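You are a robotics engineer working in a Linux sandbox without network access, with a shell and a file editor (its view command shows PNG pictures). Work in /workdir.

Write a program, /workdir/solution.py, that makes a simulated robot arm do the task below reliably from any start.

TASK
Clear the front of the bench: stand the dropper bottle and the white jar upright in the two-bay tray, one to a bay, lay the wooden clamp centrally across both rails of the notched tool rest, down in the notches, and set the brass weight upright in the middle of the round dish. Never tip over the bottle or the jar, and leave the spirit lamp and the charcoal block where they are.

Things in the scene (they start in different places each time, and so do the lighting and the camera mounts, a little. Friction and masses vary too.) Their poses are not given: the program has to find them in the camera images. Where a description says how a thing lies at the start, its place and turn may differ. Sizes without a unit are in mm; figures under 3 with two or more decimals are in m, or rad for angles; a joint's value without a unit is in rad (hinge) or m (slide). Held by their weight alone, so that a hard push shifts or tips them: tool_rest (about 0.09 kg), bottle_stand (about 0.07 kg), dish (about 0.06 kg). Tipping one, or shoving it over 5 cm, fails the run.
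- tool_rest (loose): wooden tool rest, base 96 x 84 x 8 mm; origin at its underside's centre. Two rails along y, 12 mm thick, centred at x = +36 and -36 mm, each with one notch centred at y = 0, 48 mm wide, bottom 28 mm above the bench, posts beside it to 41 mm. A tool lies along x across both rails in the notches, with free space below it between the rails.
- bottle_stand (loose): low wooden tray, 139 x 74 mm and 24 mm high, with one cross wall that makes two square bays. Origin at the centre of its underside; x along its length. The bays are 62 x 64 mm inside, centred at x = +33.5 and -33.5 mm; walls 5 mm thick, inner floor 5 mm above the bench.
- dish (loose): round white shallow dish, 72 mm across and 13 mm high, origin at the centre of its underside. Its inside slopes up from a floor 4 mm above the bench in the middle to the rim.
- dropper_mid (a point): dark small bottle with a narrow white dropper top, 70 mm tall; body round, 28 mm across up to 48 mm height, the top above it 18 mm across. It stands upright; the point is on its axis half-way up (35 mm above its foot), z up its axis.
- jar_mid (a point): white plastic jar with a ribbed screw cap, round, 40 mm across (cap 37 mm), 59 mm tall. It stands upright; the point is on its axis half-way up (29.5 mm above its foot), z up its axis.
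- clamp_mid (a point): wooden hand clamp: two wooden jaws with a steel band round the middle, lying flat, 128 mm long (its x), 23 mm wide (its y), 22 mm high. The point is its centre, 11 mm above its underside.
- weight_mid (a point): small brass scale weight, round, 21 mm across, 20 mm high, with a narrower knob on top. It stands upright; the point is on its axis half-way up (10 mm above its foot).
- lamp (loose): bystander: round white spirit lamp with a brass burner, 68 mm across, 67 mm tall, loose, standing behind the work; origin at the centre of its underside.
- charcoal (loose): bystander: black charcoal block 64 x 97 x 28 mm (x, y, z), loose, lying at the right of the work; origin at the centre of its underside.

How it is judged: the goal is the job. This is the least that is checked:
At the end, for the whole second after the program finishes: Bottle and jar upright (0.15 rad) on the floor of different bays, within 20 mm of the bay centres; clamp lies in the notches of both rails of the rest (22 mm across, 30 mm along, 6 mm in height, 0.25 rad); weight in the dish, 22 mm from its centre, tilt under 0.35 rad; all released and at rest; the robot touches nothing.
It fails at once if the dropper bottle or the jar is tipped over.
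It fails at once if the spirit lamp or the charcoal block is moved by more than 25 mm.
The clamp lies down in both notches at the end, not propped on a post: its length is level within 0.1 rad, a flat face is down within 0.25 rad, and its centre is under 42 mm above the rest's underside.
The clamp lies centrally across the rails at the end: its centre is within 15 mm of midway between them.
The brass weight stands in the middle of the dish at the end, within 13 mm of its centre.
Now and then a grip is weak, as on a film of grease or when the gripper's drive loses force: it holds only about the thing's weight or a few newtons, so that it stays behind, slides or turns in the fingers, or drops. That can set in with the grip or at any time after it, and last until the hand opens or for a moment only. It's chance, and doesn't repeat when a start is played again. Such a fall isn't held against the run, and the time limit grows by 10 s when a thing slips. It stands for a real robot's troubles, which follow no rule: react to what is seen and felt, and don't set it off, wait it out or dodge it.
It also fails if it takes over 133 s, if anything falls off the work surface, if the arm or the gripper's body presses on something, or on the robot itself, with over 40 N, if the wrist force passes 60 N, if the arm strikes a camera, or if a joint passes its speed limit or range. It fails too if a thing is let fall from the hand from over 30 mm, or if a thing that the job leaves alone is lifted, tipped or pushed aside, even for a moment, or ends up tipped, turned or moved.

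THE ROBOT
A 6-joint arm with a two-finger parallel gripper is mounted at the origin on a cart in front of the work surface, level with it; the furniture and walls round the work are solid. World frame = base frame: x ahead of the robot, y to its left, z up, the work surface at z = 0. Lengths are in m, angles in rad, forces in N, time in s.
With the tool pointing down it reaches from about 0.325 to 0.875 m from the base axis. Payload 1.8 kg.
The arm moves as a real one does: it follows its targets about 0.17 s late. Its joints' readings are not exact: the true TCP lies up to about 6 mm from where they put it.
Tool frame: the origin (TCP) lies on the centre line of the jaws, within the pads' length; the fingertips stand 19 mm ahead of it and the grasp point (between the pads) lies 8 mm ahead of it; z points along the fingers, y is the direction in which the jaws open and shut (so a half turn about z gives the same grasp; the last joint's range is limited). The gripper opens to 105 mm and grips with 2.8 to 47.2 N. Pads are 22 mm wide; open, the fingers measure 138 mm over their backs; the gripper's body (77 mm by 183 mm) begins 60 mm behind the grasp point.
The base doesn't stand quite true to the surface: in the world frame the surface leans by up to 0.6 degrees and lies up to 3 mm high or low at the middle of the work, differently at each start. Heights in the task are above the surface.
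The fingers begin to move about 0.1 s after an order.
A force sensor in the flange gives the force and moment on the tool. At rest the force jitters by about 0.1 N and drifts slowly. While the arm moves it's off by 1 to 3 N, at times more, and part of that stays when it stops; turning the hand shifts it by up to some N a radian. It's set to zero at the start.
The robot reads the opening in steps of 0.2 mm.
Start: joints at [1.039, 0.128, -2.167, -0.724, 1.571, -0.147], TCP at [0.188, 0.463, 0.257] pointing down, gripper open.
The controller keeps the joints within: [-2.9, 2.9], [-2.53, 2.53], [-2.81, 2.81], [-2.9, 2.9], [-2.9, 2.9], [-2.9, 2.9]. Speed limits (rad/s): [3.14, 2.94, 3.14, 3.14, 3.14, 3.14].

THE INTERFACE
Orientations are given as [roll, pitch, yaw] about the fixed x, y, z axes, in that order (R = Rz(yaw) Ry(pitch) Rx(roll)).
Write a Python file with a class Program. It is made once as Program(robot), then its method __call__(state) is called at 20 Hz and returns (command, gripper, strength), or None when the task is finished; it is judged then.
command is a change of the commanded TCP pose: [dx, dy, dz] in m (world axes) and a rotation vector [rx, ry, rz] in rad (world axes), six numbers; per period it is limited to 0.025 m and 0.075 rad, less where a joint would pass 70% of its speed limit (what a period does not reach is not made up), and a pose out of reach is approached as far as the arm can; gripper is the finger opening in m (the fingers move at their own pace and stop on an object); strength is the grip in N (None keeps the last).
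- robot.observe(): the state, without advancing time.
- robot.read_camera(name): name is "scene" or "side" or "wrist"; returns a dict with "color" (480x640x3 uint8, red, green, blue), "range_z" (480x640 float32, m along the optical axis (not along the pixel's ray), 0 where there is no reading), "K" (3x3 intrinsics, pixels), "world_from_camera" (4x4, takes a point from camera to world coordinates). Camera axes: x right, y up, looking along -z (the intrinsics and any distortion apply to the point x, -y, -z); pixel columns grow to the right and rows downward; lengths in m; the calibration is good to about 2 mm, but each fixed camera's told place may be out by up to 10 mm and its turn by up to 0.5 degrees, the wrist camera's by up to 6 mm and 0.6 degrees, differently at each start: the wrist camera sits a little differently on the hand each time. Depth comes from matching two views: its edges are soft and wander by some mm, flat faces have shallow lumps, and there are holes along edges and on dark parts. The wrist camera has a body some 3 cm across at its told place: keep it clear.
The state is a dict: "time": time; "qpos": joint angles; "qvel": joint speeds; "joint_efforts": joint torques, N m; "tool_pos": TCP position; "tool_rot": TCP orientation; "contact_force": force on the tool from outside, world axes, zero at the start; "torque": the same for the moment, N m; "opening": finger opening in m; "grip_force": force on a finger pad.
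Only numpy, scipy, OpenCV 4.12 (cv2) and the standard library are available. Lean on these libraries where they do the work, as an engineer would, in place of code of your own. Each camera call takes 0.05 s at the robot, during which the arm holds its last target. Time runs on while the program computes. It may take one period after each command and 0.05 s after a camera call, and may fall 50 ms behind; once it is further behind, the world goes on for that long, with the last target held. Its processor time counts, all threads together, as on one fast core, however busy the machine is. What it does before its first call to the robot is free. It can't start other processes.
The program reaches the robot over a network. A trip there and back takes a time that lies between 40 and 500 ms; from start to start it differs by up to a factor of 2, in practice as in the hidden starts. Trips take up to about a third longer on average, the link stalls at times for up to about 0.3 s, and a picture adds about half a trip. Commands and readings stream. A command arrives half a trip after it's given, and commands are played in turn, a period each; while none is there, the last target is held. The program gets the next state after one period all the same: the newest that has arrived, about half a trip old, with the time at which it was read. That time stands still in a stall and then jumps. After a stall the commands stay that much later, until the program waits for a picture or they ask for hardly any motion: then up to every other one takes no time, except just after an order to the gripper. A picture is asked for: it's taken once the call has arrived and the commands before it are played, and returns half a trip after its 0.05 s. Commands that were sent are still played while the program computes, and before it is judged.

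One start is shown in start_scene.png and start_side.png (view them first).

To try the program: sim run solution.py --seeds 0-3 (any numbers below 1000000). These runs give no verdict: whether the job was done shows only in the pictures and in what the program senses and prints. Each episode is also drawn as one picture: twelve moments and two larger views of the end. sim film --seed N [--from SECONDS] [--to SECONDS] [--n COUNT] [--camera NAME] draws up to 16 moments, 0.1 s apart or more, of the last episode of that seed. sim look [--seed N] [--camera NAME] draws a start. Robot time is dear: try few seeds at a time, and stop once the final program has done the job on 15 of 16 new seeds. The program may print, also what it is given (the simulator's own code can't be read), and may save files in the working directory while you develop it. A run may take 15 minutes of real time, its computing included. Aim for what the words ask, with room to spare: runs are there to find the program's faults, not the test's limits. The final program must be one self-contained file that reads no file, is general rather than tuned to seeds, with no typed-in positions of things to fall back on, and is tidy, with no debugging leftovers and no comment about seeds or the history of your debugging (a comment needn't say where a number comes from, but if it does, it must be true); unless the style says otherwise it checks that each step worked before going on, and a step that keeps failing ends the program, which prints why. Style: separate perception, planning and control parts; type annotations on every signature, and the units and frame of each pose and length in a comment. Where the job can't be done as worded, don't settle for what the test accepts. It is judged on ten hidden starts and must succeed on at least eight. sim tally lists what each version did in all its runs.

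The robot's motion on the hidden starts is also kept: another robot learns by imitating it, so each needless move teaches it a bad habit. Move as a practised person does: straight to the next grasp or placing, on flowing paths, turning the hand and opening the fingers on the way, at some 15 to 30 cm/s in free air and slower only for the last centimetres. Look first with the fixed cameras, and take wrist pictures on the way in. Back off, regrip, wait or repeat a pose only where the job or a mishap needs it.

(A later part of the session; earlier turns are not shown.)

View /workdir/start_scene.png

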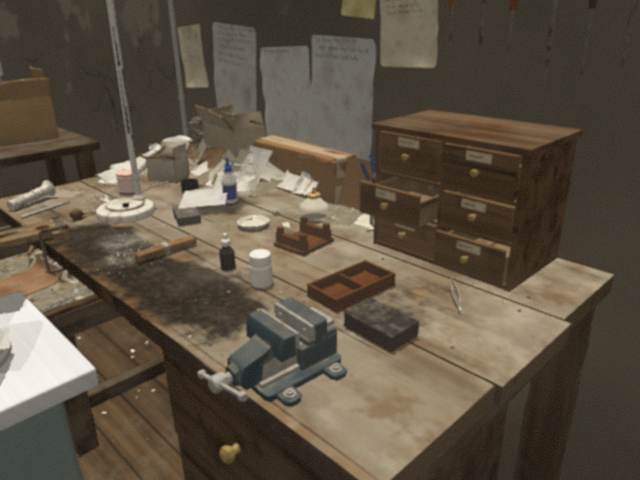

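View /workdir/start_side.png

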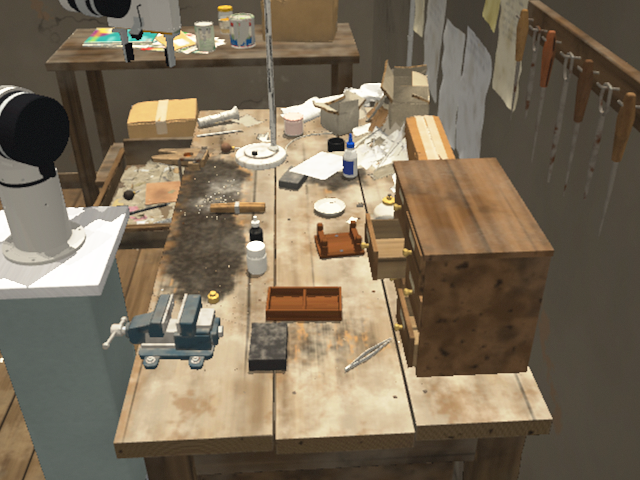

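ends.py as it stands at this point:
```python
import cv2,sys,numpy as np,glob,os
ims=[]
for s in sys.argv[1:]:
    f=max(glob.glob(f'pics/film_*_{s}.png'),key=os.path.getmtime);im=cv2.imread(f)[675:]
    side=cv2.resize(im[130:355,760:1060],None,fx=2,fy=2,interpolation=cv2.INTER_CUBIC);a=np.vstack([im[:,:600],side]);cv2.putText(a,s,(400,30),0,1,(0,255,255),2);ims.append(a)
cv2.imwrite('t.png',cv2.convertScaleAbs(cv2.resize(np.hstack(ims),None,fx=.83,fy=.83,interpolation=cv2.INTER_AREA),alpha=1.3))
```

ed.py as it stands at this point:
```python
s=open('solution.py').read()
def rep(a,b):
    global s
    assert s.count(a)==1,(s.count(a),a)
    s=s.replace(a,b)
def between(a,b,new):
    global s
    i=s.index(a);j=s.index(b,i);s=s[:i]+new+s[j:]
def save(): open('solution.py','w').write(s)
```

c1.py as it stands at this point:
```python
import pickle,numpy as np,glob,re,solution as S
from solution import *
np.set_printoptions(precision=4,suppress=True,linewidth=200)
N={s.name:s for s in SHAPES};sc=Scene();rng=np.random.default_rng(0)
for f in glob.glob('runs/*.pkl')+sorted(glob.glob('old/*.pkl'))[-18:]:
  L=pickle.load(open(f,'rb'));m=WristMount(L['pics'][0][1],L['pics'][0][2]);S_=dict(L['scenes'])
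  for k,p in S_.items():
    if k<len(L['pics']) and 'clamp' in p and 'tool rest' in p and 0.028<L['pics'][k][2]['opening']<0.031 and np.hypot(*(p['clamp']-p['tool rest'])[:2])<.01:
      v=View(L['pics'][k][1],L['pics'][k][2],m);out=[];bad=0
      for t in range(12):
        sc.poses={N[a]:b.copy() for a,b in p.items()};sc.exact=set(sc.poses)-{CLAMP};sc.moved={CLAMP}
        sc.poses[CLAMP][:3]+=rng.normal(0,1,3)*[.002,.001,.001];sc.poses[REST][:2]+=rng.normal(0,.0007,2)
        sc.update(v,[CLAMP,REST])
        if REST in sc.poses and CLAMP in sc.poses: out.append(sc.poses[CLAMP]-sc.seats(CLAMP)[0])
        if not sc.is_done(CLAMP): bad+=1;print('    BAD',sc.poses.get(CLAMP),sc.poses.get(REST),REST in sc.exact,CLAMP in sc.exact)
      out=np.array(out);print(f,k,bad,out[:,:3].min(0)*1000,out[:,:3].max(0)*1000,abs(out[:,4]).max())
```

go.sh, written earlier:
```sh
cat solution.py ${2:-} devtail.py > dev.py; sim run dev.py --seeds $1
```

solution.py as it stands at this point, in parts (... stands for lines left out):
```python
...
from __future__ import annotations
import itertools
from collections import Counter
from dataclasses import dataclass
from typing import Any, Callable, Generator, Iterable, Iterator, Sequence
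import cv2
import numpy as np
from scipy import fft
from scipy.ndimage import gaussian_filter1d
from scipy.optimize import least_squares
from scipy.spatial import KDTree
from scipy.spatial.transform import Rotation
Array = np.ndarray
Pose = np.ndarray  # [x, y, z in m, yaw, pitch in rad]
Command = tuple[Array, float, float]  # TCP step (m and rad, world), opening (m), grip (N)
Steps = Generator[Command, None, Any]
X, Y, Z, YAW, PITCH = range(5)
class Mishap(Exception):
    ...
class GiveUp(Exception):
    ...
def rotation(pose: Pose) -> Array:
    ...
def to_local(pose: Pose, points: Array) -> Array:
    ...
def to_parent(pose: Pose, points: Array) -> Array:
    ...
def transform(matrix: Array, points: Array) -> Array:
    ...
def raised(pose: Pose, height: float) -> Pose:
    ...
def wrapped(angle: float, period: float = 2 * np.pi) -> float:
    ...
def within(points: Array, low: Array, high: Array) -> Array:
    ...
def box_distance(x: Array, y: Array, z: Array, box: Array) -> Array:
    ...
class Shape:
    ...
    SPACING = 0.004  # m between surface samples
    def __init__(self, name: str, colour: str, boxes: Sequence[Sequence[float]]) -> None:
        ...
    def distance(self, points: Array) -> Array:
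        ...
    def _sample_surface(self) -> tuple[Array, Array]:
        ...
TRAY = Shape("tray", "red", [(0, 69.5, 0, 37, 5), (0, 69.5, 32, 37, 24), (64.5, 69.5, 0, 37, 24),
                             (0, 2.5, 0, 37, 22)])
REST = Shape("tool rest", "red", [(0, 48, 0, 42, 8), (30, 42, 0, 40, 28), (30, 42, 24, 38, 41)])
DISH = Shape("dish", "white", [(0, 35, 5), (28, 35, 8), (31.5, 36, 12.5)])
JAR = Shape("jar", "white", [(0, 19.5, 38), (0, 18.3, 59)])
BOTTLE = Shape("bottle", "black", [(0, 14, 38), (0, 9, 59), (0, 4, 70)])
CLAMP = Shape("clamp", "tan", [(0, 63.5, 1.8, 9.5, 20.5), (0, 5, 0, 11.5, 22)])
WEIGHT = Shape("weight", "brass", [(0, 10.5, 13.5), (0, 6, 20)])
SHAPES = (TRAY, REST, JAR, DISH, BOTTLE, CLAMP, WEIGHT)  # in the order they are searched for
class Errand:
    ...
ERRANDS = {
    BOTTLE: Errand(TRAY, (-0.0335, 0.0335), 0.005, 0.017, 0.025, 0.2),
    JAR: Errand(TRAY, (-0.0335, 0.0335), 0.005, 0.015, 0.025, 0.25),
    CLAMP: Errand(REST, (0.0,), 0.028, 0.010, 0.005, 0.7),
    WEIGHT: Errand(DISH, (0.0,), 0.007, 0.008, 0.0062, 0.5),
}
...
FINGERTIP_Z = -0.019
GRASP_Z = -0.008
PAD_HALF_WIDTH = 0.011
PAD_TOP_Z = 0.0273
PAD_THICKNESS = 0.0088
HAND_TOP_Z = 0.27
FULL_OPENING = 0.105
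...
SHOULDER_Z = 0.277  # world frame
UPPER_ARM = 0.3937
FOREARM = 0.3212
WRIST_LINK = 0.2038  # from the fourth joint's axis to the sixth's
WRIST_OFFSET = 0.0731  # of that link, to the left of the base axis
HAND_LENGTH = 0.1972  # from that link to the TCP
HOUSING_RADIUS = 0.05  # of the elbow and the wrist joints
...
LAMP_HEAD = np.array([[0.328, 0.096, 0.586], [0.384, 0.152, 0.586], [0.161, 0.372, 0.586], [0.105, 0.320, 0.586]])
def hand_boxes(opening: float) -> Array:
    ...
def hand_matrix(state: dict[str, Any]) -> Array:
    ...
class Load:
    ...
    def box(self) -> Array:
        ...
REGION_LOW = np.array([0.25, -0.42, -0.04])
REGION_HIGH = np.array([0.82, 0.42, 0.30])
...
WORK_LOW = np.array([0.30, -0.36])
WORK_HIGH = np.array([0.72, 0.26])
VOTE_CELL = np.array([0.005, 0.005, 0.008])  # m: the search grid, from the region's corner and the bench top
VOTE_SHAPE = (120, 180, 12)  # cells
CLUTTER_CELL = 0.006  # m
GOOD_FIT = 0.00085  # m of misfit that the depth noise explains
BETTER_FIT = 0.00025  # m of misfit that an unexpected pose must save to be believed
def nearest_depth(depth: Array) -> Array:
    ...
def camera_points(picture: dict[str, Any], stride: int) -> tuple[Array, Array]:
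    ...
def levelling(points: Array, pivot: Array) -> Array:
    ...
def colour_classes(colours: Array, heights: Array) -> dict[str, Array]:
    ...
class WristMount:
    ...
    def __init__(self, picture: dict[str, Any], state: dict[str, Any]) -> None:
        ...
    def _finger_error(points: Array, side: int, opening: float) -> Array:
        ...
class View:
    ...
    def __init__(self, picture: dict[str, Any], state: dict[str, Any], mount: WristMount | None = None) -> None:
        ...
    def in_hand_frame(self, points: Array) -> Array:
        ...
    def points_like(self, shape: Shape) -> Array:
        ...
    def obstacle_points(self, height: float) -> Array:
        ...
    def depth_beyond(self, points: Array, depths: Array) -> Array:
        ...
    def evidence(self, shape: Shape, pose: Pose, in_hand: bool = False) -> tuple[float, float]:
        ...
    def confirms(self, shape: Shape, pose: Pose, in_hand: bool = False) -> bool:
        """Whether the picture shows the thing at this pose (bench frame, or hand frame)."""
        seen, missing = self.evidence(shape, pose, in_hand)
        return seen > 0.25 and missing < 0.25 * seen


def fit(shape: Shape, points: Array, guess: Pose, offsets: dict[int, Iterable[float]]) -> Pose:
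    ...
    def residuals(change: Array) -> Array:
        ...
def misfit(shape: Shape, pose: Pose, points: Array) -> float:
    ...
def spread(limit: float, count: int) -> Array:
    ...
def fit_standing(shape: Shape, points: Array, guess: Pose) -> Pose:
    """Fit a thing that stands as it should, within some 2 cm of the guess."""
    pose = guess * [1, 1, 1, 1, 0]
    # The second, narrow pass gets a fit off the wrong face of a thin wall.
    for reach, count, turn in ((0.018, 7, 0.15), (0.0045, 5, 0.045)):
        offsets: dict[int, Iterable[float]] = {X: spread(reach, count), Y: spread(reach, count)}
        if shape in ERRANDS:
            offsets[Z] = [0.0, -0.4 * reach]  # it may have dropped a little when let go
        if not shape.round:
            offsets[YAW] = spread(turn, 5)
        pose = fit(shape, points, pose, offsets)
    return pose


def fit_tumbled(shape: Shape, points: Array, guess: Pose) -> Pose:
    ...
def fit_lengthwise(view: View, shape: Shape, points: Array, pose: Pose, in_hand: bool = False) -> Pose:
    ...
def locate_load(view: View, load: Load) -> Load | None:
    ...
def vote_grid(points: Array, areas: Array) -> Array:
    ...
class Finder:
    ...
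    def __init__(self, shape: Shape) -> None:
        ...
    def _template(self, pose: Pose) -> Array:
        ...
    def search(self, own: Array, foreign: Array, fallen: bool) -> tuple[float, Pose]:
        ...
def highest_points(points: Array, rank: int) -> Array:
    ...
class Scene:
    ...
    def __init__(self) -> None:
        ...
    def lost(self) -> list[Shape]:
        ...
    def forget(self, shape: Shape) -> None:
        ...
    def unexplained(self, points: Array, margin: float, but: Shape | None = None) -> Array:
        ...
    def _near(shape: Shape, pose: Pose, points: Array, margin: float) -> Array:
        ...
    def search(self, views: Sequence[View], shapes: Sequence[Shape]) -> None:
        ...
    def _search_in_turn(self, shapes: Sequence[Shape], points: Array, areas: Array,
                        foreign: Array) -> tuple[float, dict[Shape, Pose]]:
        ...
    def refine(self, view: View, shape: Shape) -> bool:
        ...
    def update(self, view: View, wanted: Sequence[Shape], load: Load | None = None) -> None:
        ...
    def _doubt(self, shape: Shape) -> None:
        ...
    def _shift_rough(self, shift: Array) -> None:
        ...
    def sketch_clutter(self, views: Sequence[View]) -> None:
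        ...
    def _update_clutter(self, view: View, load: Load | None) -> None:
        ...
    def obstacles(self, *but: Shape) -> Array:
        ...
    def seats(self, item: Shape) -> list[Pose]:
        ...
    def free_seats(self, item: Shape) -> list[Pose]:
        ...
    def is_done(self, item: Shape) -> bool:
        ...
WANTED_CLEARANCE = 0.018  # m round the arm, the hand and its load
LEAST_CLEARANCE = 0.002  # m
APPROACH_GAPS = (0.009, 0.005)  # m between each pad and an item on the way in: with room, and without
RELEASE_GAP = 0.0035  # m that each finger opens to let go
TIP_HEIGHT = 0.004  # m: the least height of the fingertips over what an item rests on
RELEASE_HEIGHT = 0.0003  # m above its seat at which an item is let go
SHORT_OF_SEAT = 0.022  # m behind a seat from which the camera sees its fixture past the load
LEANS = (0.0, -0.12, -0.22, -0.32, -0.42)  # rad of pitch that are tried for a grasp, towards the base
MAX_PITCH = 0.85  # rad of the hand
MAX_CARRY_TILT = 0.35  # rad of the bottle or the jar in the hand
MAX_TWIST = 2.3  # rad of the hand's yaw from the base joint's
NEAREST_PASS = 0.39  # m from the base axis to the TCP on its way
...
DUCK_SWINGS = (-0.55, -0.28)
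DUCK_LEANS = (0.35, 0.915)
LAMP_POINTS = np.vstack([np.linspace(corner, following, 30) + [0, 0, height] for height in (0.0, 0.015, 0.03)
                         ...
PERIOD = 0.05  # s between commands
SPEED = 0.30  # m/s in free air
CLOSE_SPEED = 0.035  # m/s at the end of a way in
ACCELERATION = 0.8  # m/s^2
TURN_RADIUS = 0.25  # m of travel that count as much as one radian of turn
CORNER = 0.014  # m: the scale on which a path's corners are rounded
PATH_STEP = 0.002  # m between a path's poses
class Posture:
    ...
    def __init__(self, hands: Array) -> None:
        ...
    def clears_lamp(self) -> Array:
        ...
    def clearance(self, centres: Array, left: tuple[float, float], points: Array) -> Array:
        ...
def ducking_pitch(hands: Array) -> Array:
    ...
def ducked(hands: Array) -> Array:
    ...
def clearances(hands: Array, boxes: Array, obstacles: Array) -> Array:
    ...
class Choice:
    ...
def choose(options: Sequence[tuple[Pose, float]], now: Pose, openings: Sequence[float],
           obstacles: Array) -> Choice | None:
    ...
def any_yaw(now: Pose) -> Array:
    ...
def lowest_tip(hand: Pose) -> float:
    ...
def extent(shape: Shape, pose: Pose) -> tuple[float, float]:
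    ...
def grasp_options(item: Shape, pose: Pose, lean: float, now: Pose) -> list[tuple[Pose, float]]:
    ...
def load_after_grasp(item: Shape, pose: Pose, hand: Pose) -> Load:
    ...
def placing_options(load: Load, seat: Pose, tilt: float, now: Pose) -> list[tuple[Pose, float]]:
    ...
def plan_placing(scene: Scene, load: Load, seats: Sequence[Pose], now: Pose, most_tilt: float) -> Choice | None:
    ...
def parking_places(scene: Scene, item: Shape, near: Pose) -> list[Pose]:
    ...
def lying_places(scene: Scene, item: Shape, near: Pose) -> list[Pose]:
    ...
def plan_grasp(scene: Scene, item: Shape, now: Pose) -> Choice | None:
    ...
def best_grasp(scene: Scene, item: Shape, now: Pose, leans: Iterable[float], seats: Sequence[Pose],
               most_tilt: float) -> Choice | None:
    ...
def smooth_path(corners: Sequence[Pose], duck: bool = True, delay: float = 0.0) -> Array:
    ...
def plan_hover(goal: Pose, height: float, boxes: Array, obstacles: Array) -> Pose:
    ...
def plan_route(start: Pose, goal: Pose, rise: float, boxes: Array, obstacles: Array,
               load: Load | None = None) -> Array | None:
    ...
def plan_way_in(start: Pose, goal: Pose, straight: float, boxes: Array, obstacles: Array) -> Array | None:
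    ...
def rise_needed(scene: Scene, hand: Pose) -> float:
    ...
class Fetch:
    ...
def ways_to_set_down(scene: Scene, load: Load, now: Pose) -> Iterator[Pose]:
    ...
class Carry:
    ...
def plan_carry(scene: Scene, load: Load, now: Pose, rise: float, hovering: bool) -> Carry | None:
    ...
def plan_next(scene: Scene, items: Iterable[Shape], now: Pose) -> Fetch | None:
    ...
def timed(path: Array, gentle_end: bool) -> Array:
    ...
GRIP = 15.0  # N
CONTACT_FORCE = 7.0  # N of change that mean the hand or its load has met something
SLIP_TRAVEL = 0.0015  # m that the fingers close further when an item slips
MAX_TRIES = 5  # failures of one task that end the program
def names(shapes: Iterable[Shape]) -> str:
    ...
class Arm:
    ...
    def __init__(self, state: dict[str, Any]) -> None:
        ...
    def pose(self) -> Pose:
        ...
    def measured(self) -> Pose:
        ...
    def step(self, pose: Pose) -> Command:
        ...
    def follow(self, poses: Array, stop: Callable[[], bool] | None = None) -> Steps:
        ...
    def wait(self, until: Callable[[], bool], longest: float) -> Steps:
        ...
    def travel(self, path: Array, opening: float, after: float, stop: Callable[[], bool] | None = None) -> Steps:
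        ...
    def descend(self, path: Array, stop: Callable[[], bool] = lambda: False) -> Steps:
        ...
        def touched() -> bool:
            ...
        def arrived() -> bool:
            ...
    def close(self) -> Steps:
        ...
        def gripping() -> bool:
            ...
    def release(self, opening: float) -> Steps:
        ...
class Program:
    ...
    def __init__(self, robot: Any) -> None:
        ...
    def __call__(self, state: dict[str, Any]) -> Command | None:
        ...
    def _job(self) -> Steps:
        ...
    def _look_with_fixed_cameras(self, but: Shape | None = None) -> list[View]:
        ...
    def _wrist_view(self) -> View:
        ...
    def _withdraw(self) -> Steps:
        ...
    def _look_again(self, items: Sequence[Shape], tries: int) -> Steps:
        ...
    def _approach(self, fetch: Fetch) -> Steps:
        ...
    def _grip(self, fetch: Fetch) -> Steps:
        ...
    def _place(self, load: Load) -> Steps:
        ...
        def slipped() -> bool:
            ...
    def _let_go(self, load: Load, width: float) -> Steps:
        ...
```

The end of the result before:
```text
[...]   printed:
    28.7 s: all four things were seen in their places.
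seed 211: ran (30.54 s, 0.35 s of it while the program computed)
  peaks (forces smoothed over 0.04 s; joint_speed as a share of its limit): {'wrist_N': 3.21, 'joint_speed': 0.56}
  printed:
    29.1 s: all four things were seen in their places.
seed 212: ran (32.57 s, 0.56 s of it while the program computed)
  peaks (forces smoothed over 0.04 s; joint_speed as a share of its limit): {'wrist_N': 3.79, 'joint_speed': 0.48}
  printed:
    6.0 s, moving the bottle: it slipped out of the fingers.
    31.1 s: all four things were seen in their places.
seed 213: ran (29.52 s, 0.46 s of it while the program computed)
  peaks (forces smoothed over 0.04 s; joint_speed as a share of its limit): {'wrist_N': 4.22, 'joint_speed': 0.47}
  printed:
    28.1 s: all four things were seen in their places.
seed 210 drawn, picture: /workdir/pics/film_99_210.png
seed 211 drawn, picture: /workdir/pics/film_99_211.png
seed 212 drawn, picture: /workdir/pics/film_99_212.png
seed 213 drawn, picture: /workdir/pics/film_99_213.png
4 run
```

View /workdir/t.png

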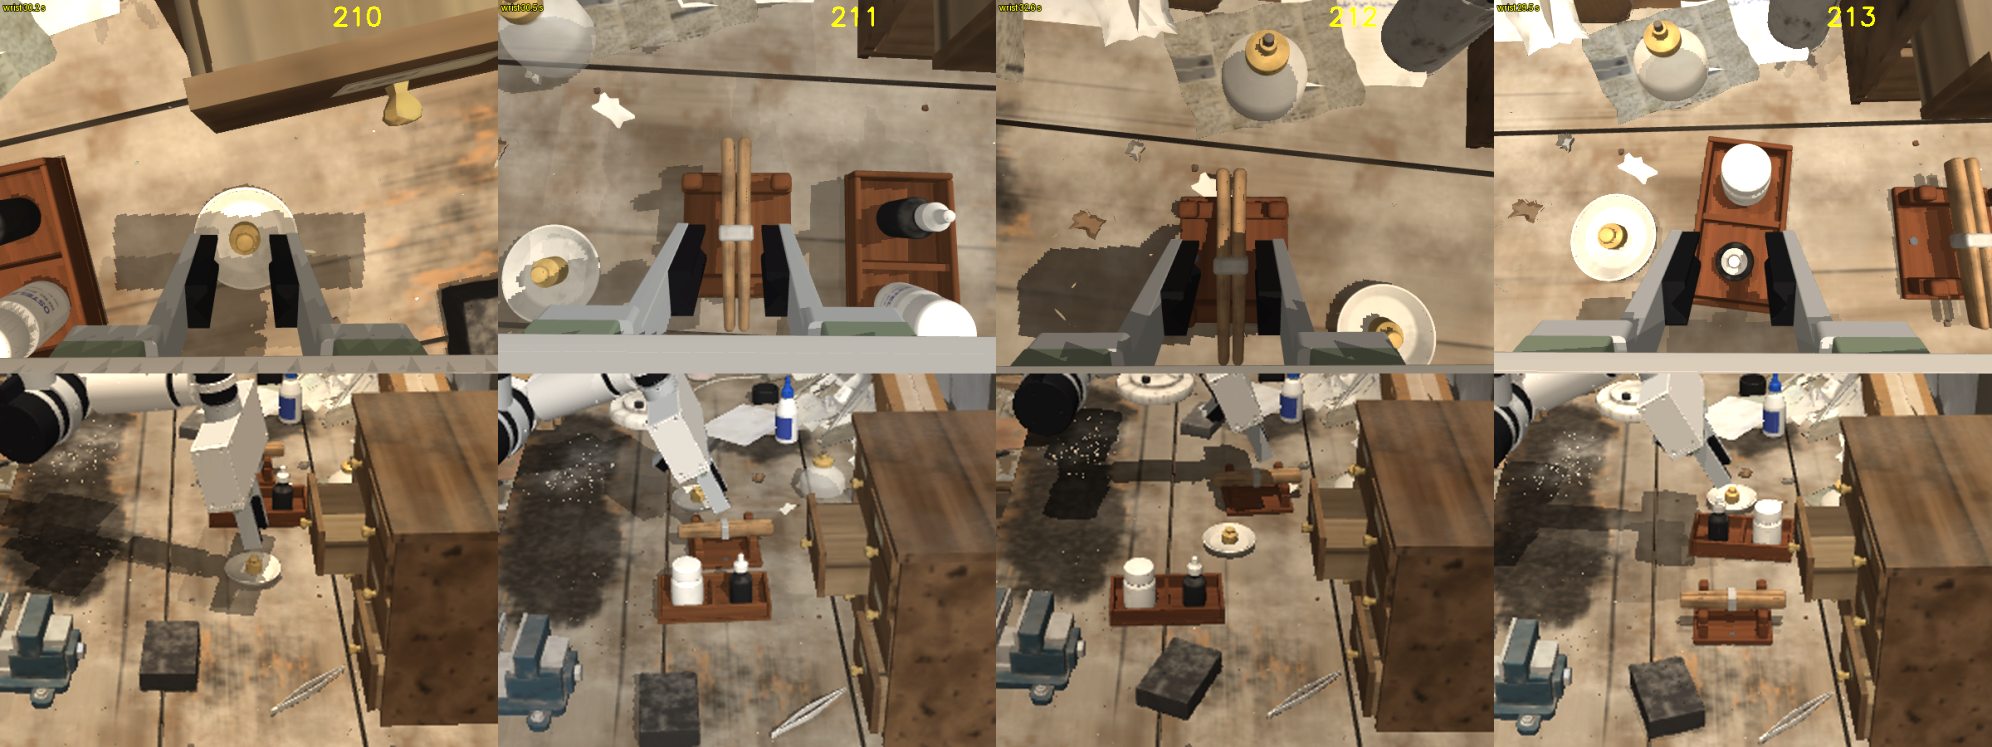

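```bash
cd /workdir; sim film --seed 212 --from 3.8 --to 9.8 --n 16 --camera wrist;  sim run solution.py --seeds 214-217; python3 ends.py 214 215 216 217
```

View /workdir/pics/part_3_212.png

View /workdir/t.png

```text
picture: /workdir/pics/part_3_212.png
seed 214: ran (28.04 s, 0.42 s of it while the program computed)
  peaks (forces smoothed over 0.04 s; joint_speed as a share of its limit): {'wrist_N': 3.86, 'joint_speed': 0.51}
  printed:
    26.6 s: all four things were seen in their places.
seed 215: ran (30.52 s, 0.38 s of it while the program computed)
  peaks (forces smoothed over 0.04 s; joint_speed as a share of its limit): {'wrist_N': 4.7, 'joint_speed': 0.59}
  printed:
    29.0 s: all four things were seen in their places.
seed 216: ran (28.37 s, 0.46 s of it while the program computed)
  peaks (forces smoothed over 0.04 s; joint_speed as a share of its limit): {'wrist_N': 2.92, 'joint_speed': 0.4}
  printed:
    26.9 s: all four things were seen in their places.
seed 217: ran (28.69 s, 0.48 s of it while the program computed)
  peaks (forces smoothed over 0.04 s; joint_speed as a share of its limit): {'wrist_N': 4.16, 'joint_speed': 0.6}
  printed:
    27.2 s: all four things were seen in their places.
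seed 214 drawn, picture: /workdir/pics/film_103_214.png
seed 215 drawn, picture: /workdir/pics/film_103_215.png
seed 216 drawn, picture: /workdir/pics/film_103_216.png
seed 217 drawn, picture: /workdir/pics/film_103_217.png
4 run
```

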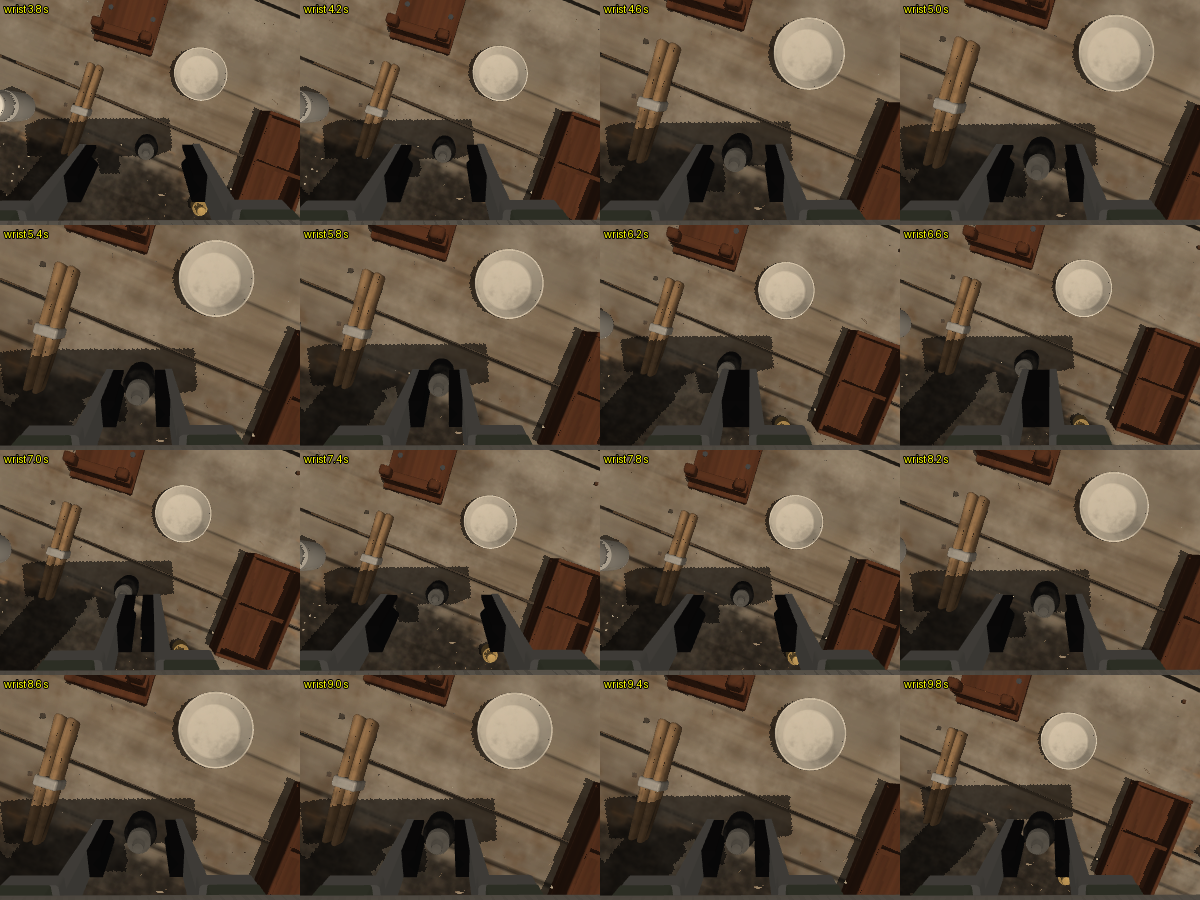

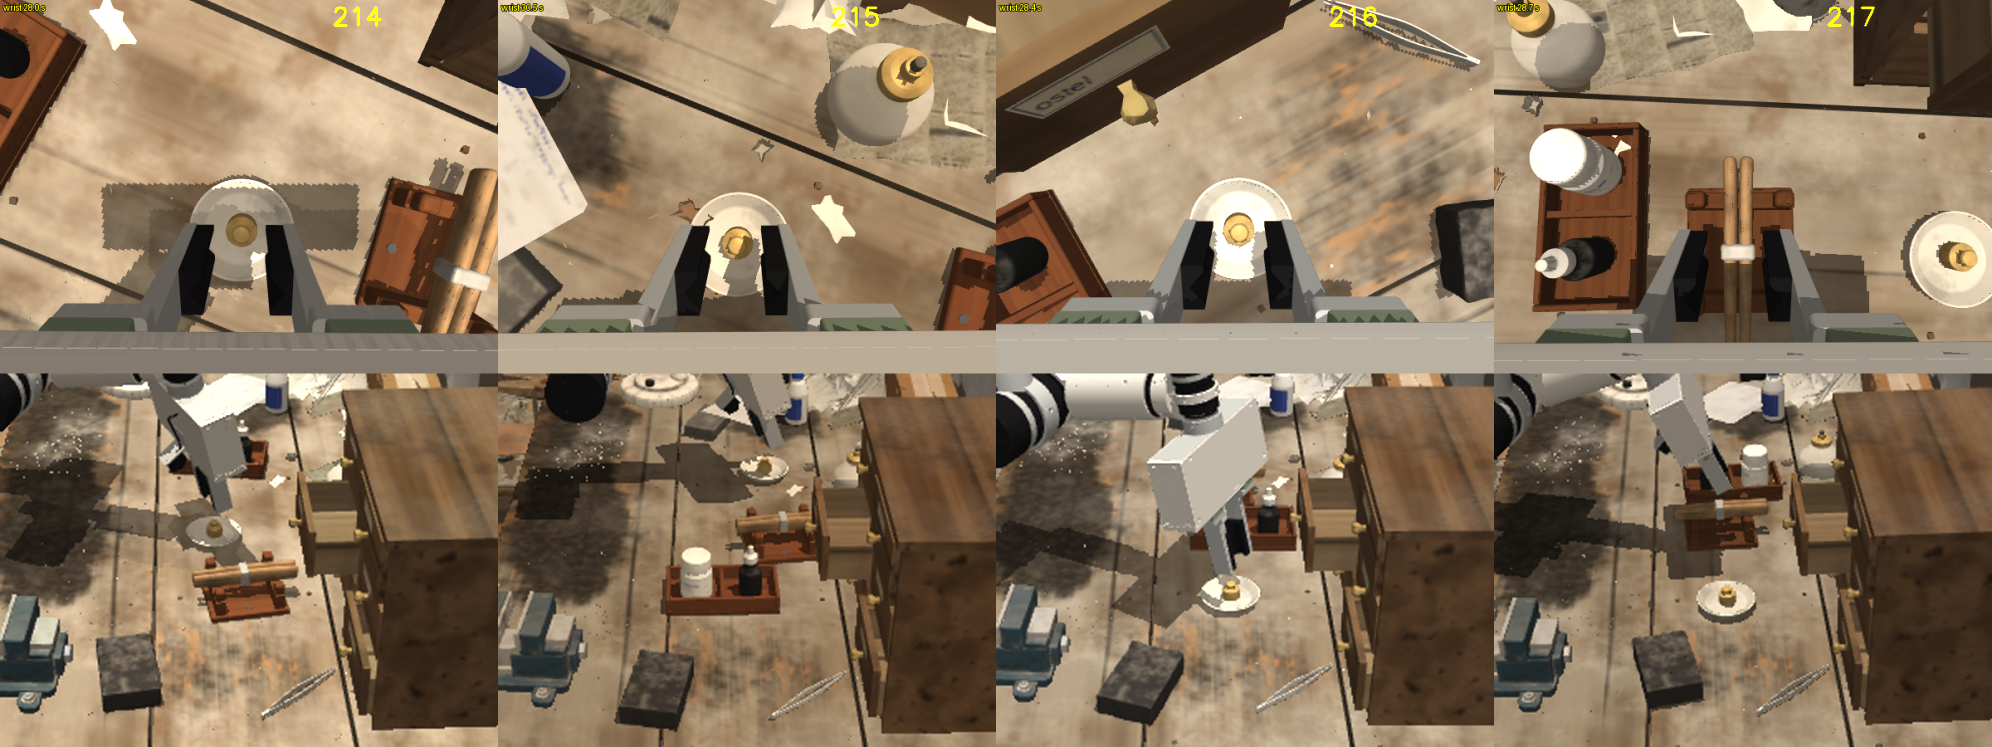

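```bash
cd /workdir; sim run solution.py --seeds 218-221; python3 ends.py 218 219 220 221
```

View /workdir/t.png

```text
seed 218: ran (31.17 s, 0.42 s of it while the program computed)
  peaks (forces smoothed over 0.04 s; joint_speed as a share of its limit): {'wrist_N': 6.88, 'joint_speed': 0.68}
  printed:
    29.7 s: all four things were seen in their places.
seed 219: ran (29.13 s, 0.42 s of it while the program computed)
  peaks (forces smoothed over 0.04 s; joint_speed as a share of its limit): {'wrist_N': 4.33, 'joint_speed': 0.4}
  printed:
    27.6 s: all four things were seen in their places.
seed 220: ran (41.0 s, 0.53 s of it while the program computed)
  peaks (forces smoothed over 0.04 s; joint_speed as a share of its limit): {'wrist_N': 4.62, 'joint_speed': 0.47}
  printed:
    21.7 s, moving the clamp: it is not yet properly in the tool rest.
    26.9 s, moving the clamp: it is not yet properly in the tool rest.
    39.5 s: all four things were seen in their places.
seed 221: ran (27.16 s, 0.33 s of it while the program computed)
  peaks (forces smoothed over 0.04 s; joint_speed as a share of its limit): {'wrist_N': 2.87, 'joint_speed': 0.42}
  printed:
    25.7 s: all four things were seen in their places.
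seed 218 drawn, picture: /workdir/pics/film_107_218.png
seed 219 drawn, picture: /workdir/pics/film_107_219.png
seed 220 drawn, picture: /workdir/pics/film_107_220.png
seed 221 drawn, picture: /workdir/pics/film_107_221.png
4 run
```

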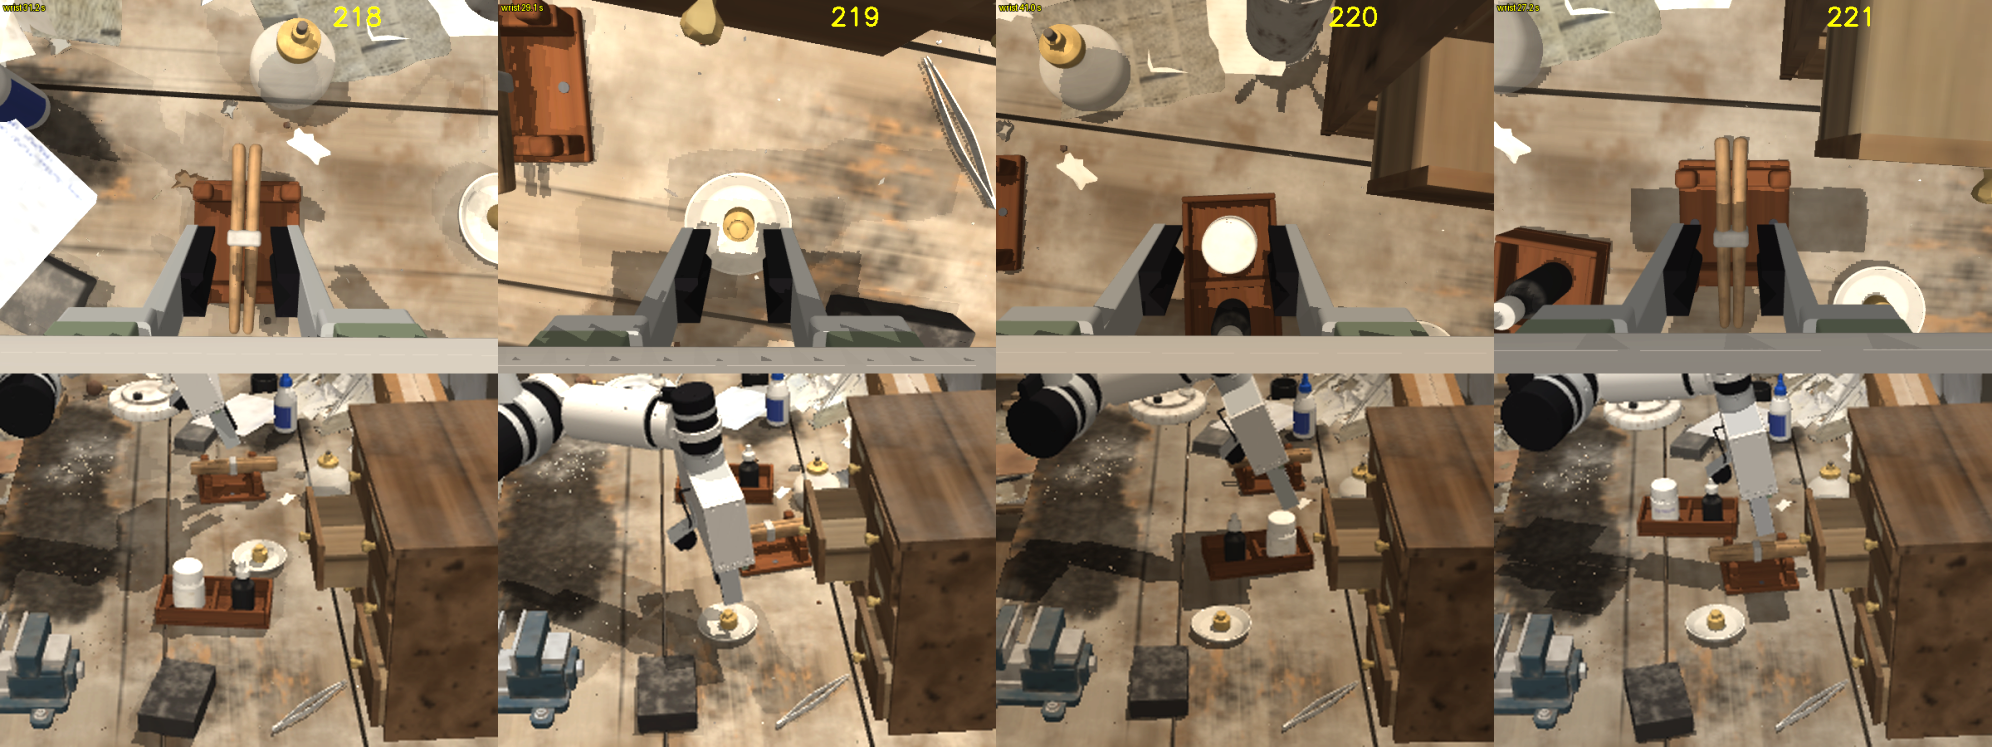

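```bash
cd /workdir; export OMP_NUM_THREADS=1 OPENBLAS_NUM_THREADS=1; sim film --seed 220 --from 19 --to 34 --n 16 --camera wrist; mv runs/* old/; bash go.sh 220; cut -c1-170 runs/*.txt | tail -42
```

View /workdir/pics/part_4_220.png

```text
picture: /workdir/pics/part_4_220.png
seed 220: ran (39.54 s, 0.95 s of it while the program computed)
  peaks (forces smoothed over 0.04 s; joint_speed as a share of its limit): {'wrist_N': 5.01, 'joint_speed': 0.45}
  printed:
    6.8 s, moving the weight: it slipped out of the fingers.
    11.2 s, moving the bottle: it slipped out of the fingers.
    38.0 s: all four things were seen in their places.
    /workdir/runs/r18060866.pkl
    bottle [3.9 2.3 0.3]; jar [ 0.4 -0.1  1.4]; clamp [ 0.7  0.5 -1.2]; weight [0.3 0.3 0.1]; 
seed 220 drawn, picture: /workdir/pics/film_108_220.png
1 run
   cpu 0.046
11.24 pic 8 [ 0.424  -0.1979  0.1069  0.4006 -0.1343] bench -0.0060 open 0.0004 grip 0.0 [-1.2  1.4  0.1]
   refine tray False [ 0.5988 -0.1038  0.012   0.1309  0.    ] d= [0. 0. 0.] ev 0.00 0.00
   cpu 0.127
12.86 pic 11 [ 0.4016 -0.2229  0.1123  0.4006 -0.12  ] bench -0.0062 open 0.0752 grip 0.0 [-1.4  1.   0.1]
   refine bottle True [ 0.4022 -0.216   0.0346  0.      0.    ] d= [-0.3  6.5 -0.4] ev 0.64 0.00
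   cpu 0.087
16.15 pic 12 [ 0.5449 -0.1169  0.0946  0.4006 -0.1637] bench -0.0059 open 0.0273 grip 15.0 [-1.6  1.5 -0.6]
   load bottle [-0.0009  0.     -0.0115  0.      0.1225] (array([-0.0004,  0.    , -0.0114,  0.    ,  0.1225]), '0.64 0.00')
   refine tray True [ 0.5981 -0.0996  0.012   0.1707  0.    ] d= [-0.7  4.2  0. ] ev 0.86 0.00
17.62 pic 13 [ 0.5635 -0.1059  0.0524  0.4006 -0.1892] bench -0.0059 open 0.0350 grip 0.0 [-1.4  0.9  0. ]
   refine tray True [ 0.5978 -0.099   0.012   0.1701  0.    ] d= [-0.2  0.6  0. ] ev 0.65 0.00
   refine bottle True [ 0.5682 -0.1034  0.0403  0.4006  0.    ] d= [ 3.2  1.8 -1. ] ev 0.61 0.00
   cpu 0.064
19.33 pic 14 [ 0.4067 -0.1197  0.0745  0.4006  0.    ] bench -0.0052 open 0.0390 grip 0.0 [-2.2  1.6  0.2]
   refine weight True [ 0.4062 -0.1203  0.0101  2.3562  0.    ] d= [-0.5 -0.7  0.1] ev 0.69 0.00
22.52 pic 15 [ 0.5313 -0.2637  0.076   0.4006 -0.0026] bench -0.0073 open 0.0193 grip 15.0 [-1.5  1.1 -0.3]
   load weight [-0.0005  0.     -0.0166  0.      0.0026] (array([-0.0004,  0.    , -0.0165,  0.    ,  0.0026]), '0.75 0.00')
   refine dish True [ 0.5506 -0.2543  0.0063  0.      0.    ] d= [-0.5  1.   0. ] ev 0.98 0.00
23.98 pic 16 [ 0.551  -0.2542  0.034   0.4006 -0.0026] bench -0.0074 open 0.0279 grip 0.0 [-2.   1.2  0.6]
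   refine dish True [ 0.5501 -0.2542  0.0063  0.      0.    ] d= [-0.5  0.1  0. ] ev 0.54 0.00
   refine weight True [ 0.5505 -0.2539  0.0171  0.4006  0.    ] d= [-0.2  0.4 -0.2] ev 0.75 0.00
   cpu 0.054
25.99 pic 17 [ 0.4454  0.0116  0.0726 -0.0576 -0.32  ] bench -0.0039 open 0.0410 grip 0.0 [-1.7  2.9 -0.4]
   refine jar True [0.4635 0.1163 0.0302 0.     0.    ] d= [-0.3  0.1  0.7] ev 0.72 0.00
   refine clamp True [ 0.4471  0.0111  0.0107 -0.0459  0.    ] d= [-0.8 -0.3  0.1] ev 0.65 0.02
   cpu 0.050
29.07 pic 18 [ 0.5998  0.1231  0.1165  0.1309 -0.4813] bench -0.0042 open 0.0229 grip 15.0 [-0.6  1.7 -1.3]
   load clamp [-0.0033  0.     -0.0167  0.      0.3231] (array([-0.0052,  0.    , -0.0159,  0.    ,  0.3231]), '0.63 0.00')
   refine tool rest True [0.6231 0.1249 0.0205 0.1518 0.    ] d= [-0.7 -1.3  0. ] ev 0.28 0.01
30.77 pic 19 [ 0.623   0.1249  0.056   0.1518 -0.3231] bench -0.0041 open 0.0299 grip 0.0 [-1.3  2.  -0.4]
   refine tool rest False [0.6231 0.1249 0.0205 0.1518 0.    ] d= [0. 0. 0.] ev 0.23 0.01
   refine clamp True [0.6238 0.1255 0.0378 0.145  0.    ] d= [ 0.7  0.5 -1.5] ev 0.65 0.00
   cpu 0.065
32.31 pic 20 [ 0.461   0.1159  0.1024  0.1518 -0.3706] bench -0.0034 open 0.0571 grip 0.0 [-1.4  1.8 -1.4]
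   refine jar True [0.4635 0.1156 0.0302 0.     0.    ] d= [-0.1 -0.7  0.1] ev 0.74 0.00
35.71 pic 21 [ 0.607  -0.0907  0.1185 -0.11   -0.4495] bench -0.0058 open 0.0392 grip 15.0 [-1.3  2.6 -1.3]
   load jar [-0.0039  0.     -0.018   0.      0.3229] (array([-0.004 ,  0.    , -0.0178,  0.    ,  0.3229]), '0.78 0.00')
   refine tray True [ 0.5973 -0.0999  0.012   0.1754  0.    ] d= [-0.5 -1.   0. ] ev 0.34 0.00
37.42 pic 22 [ 0.6285 -0.0939  0.053  -0.11   -0.3229] bench -0.0059 open 0.0462 grip 0.0 [-1.7  2.  -0.6]
   refine tray False [ 0.5973 -0.0999  0.012   0.1754  0.    ] d= [0. 0. 0.] ev 0.24 0.00
   refine jar True [ 0.6307 -0.0942  0.0359 -0.11    0.    ] d= [ 0.4 -0.1  1.1] ev 0.79 0.02
```

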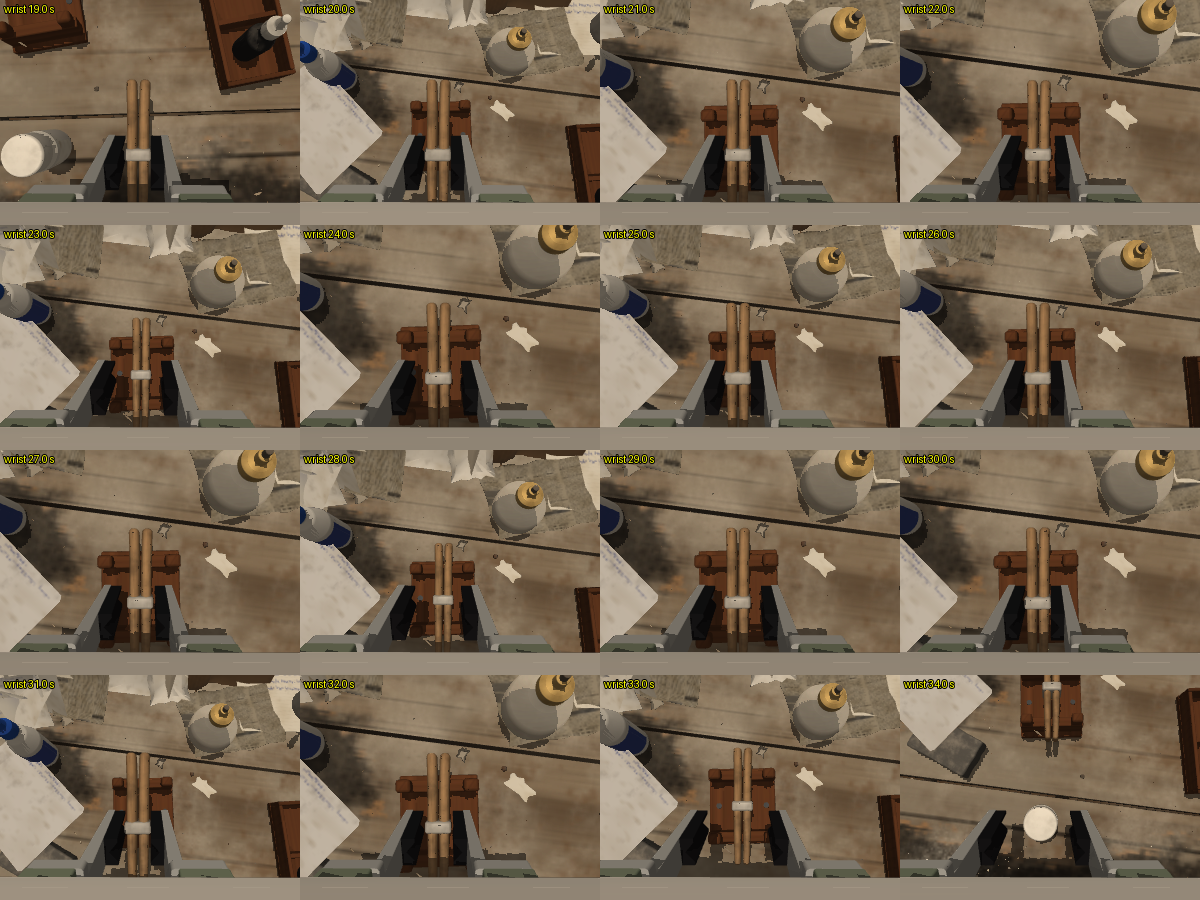

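```bash
cd /workdir; export OMP_NUM_THREADS=1 OPENBLAS_NUM_THREADS=1; cat > c6.py <<'E'
import pickle,numpy as np,glob,re,solution as S
from solution import *
np.set_printoptions(precision=1,suppress=True,linewidth=200)
N={s.name:s for s in SHAPES};sc=Scene();rng=np.random.default_rng(0);rows=[]
View.confirms=lambda *a,**k:True
for f in glob.glob('runs/*.pkl')+sorted(glob.glob('old/*.pkl'))[-20:]:
  if '15620175' in f: continue
  L=pickle.load(open(f,'rb'));m=WristMount(L['pics'][0][1],L['pics'][0][2]);S_=dict(L['scenes'])
  for k,p in S_.items():
   if k>=len(L['pics']): continue
   v=View(L['pics'][k][1],L['pics'][k][2],m)
   for fx in (REST,TRAY):
    g=L['final'].get(fx.name)
    if g is None or not .05<v.evidence(fx,g)[0]<.33: continue
    for t in range(5):
        sc.poses={N[a]:b.copy() for a,b in p.items()};sc.exact=set(sc.poses)-{fx};sc.moved=set()
        sc.poses[fx]=g+np.r_[rng.normal(0,.005,2),0,rng.normal(0,.05),0]
        if sc.refine(v,fx):
            e=sc.poses[fx]-g;rows.append((*v.evidence(fx,sc.poses[fx]),np.hypot(*e[:2])*1000,abs(e[3]),fx is REST,np.hypot(*(g[:2]-v.hand[:2,3]))))
r=np.array(rows);np.set_printoptions(precision=3)
for near in (1,0):
 for lo,hi in((0,.1),(.1,.15),(.15,.2),(.2,.25),(.25,.3),(.3,.4)):
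    q=r[(r[:,0]>lo)&(r[:,0]<=hi)&(r[:,1]<.25*r[:,0])&((r[:,5]<.07)==near)]
    if len(q):print(near,lo,hi,len(q),'mm',np.percentile(q[:,2],[50,90,100]),'rad',np.percentile(q[:,3],[50,90,100]))
E
python3 c6.py
```

```text
1 0 0.1 20 mm [0.97  1.375 1.413] rad [0.016 0.019 0.019]
1 0.1 0.15 5 mm [0.647 0.741 0.777] rad [0.002 0.002 0.003]
1 0.15 0.2 5 mm [0.96  0.991 1.011] rad [0.009 0.013 0.013]
1 0.2 0.25 41 mm [1.    1.796 2.105] rad [0.002 0.007 0.015]
1 0.25 0.3 124 mm [0.432 0.942 2.085] rad [0.002 0.008 0.018]
1 0.3 0.4 45 mm [0.691 1.207 1.578] rad [0.002 0.006 0.009]
0 0 0.1 78 mm [ 0.812  1.913 26.455] rad [0.004 0.011 0.036]
0 0.1 0.15 44 mm [ 1.75   2.456 10.52 ] rad [0.007 0.023 0.082]
0 0.15 0.2 95 mm [ 0.883  1.748 22.608] rad [0.003 0.01  0.012]
0 0.2 0.25 130 mm [ 1.099  1.994 16.718] rad [0.003 0.007 0.008]
0 0.25 0.3 62 mm [ 1.131  1.646 19.257] rad [0.005 0.007 0.011]
0 0.3 0.4 58 mm [0.998 1.412 1.542] rad [0.002 0.005 0.006]
```

```bash
cd /workdir; export OMP_NUM_THREADS=1 OPENBLAS_NUM_THREADS=1; cat > p29.py <<'E'
from ed import *
rep('''        return seen > 0.25 and missing < 0.25 * seen
''','''        if shape in ERRANDS:
            least = 0.25
        else:  # a fixture half hidden under the hand still fits well; one cut off by the picture's edge may not
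            least = 0.12 if np.hypot(*(pose[:2] - self.hand[:2, 3])) < 0.07 else 0.35
        return seen > least and missing < 0.25 * seen
''')
save()
E
python3 p29.py; awk 'length>120{print FILENAME": "FNR}' solution.py; python3 c1.py | grep -c BAD; python3 c5.py | grep -v "bad 0" | cut -c1-45; md5sum solution.py; sim run solution.py --seeds 230-233; python3 ends.py 230 231 232 233
```

View /workdir/t.png

```text
0
jar old/r15620175.pkl 9 bad 6 [nan nan nan] [
jar old/r15620175.pkl 12 bad 6 [nan nan nan] 
jar old/r15620175.pkl 15 bad 6 [nan nan nan] 
jar old/r15620175.pkl 18 bad 6 [nan nan nan] 
weight old/r16237744.pkl 8 bad 6 [-4.2  2.5 -
weight old/r16671687.pkl 8 bad 6 [11.7 -3.3  
weight old/r16838941.pkl 8 bad 6 [8.3 1.8 0.5
weight old/r16937706.pkl 9 bad 6 [-0.8  1.6 -
weight old/r17257628.pkl 9 bad 6 [ 0.1  0.4 -
c804c170f2830008455bbb99d3c13786  solution.py
seed 230: ran (36.66 s, 0.53 s of it while the program computed)
  peaks (forces smoothed over 0.04 s; joint_speed as a share of its limit): {'wrist_N': 18.8, 'joint_speed': 0.52}
  printed:
    12.8 s, moving the weight: it slipped out of the fingers.
    35.1 s: all four things were seen in their places.
seed 231: ran (31.51 s, 0.49 s of it while the program computed)
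  peaks (forces smoothed over 0.04 s; joint_speed as a share of its limit): {'wrist_N': 5.56, 'joint_speed': 0.38}
  printed:
    30.0 s: all four things were seen in their places.
seed 232: ran (33.28 s, 0.47 s of it while the program computed)
  peaks (forces smoothed over 0.04 s; joint_speed as a share of its limit): {'wrist_N': 3.59, 'joint_speed': 0.48}
  printed:
    6.7 s, moving the clamp: it slipped out of the fingers.
    31.8 s: all four things were seen in their places.
seed 233: ran (31.57 s, 0.33 s of it while the program computed)
  peaks (forces smoothed over 0.04 s; joint_speed as a share of its limit): {'wrist_N': 4.18, 'joint_speed': 0.55}
  printed:
    30.0 s: all four things were seen in their places.
seed 230 drawn, picture: /workdir/pics/film_112_230.png
seed 231 drawn, picture: /workdir/pics/film_112_231.png
seed 232 drawn, picture: /workdir/pics/film_112_232.png
seed 233 drawn, picture: /workdir/pics/film_112_233.png
4 run
```

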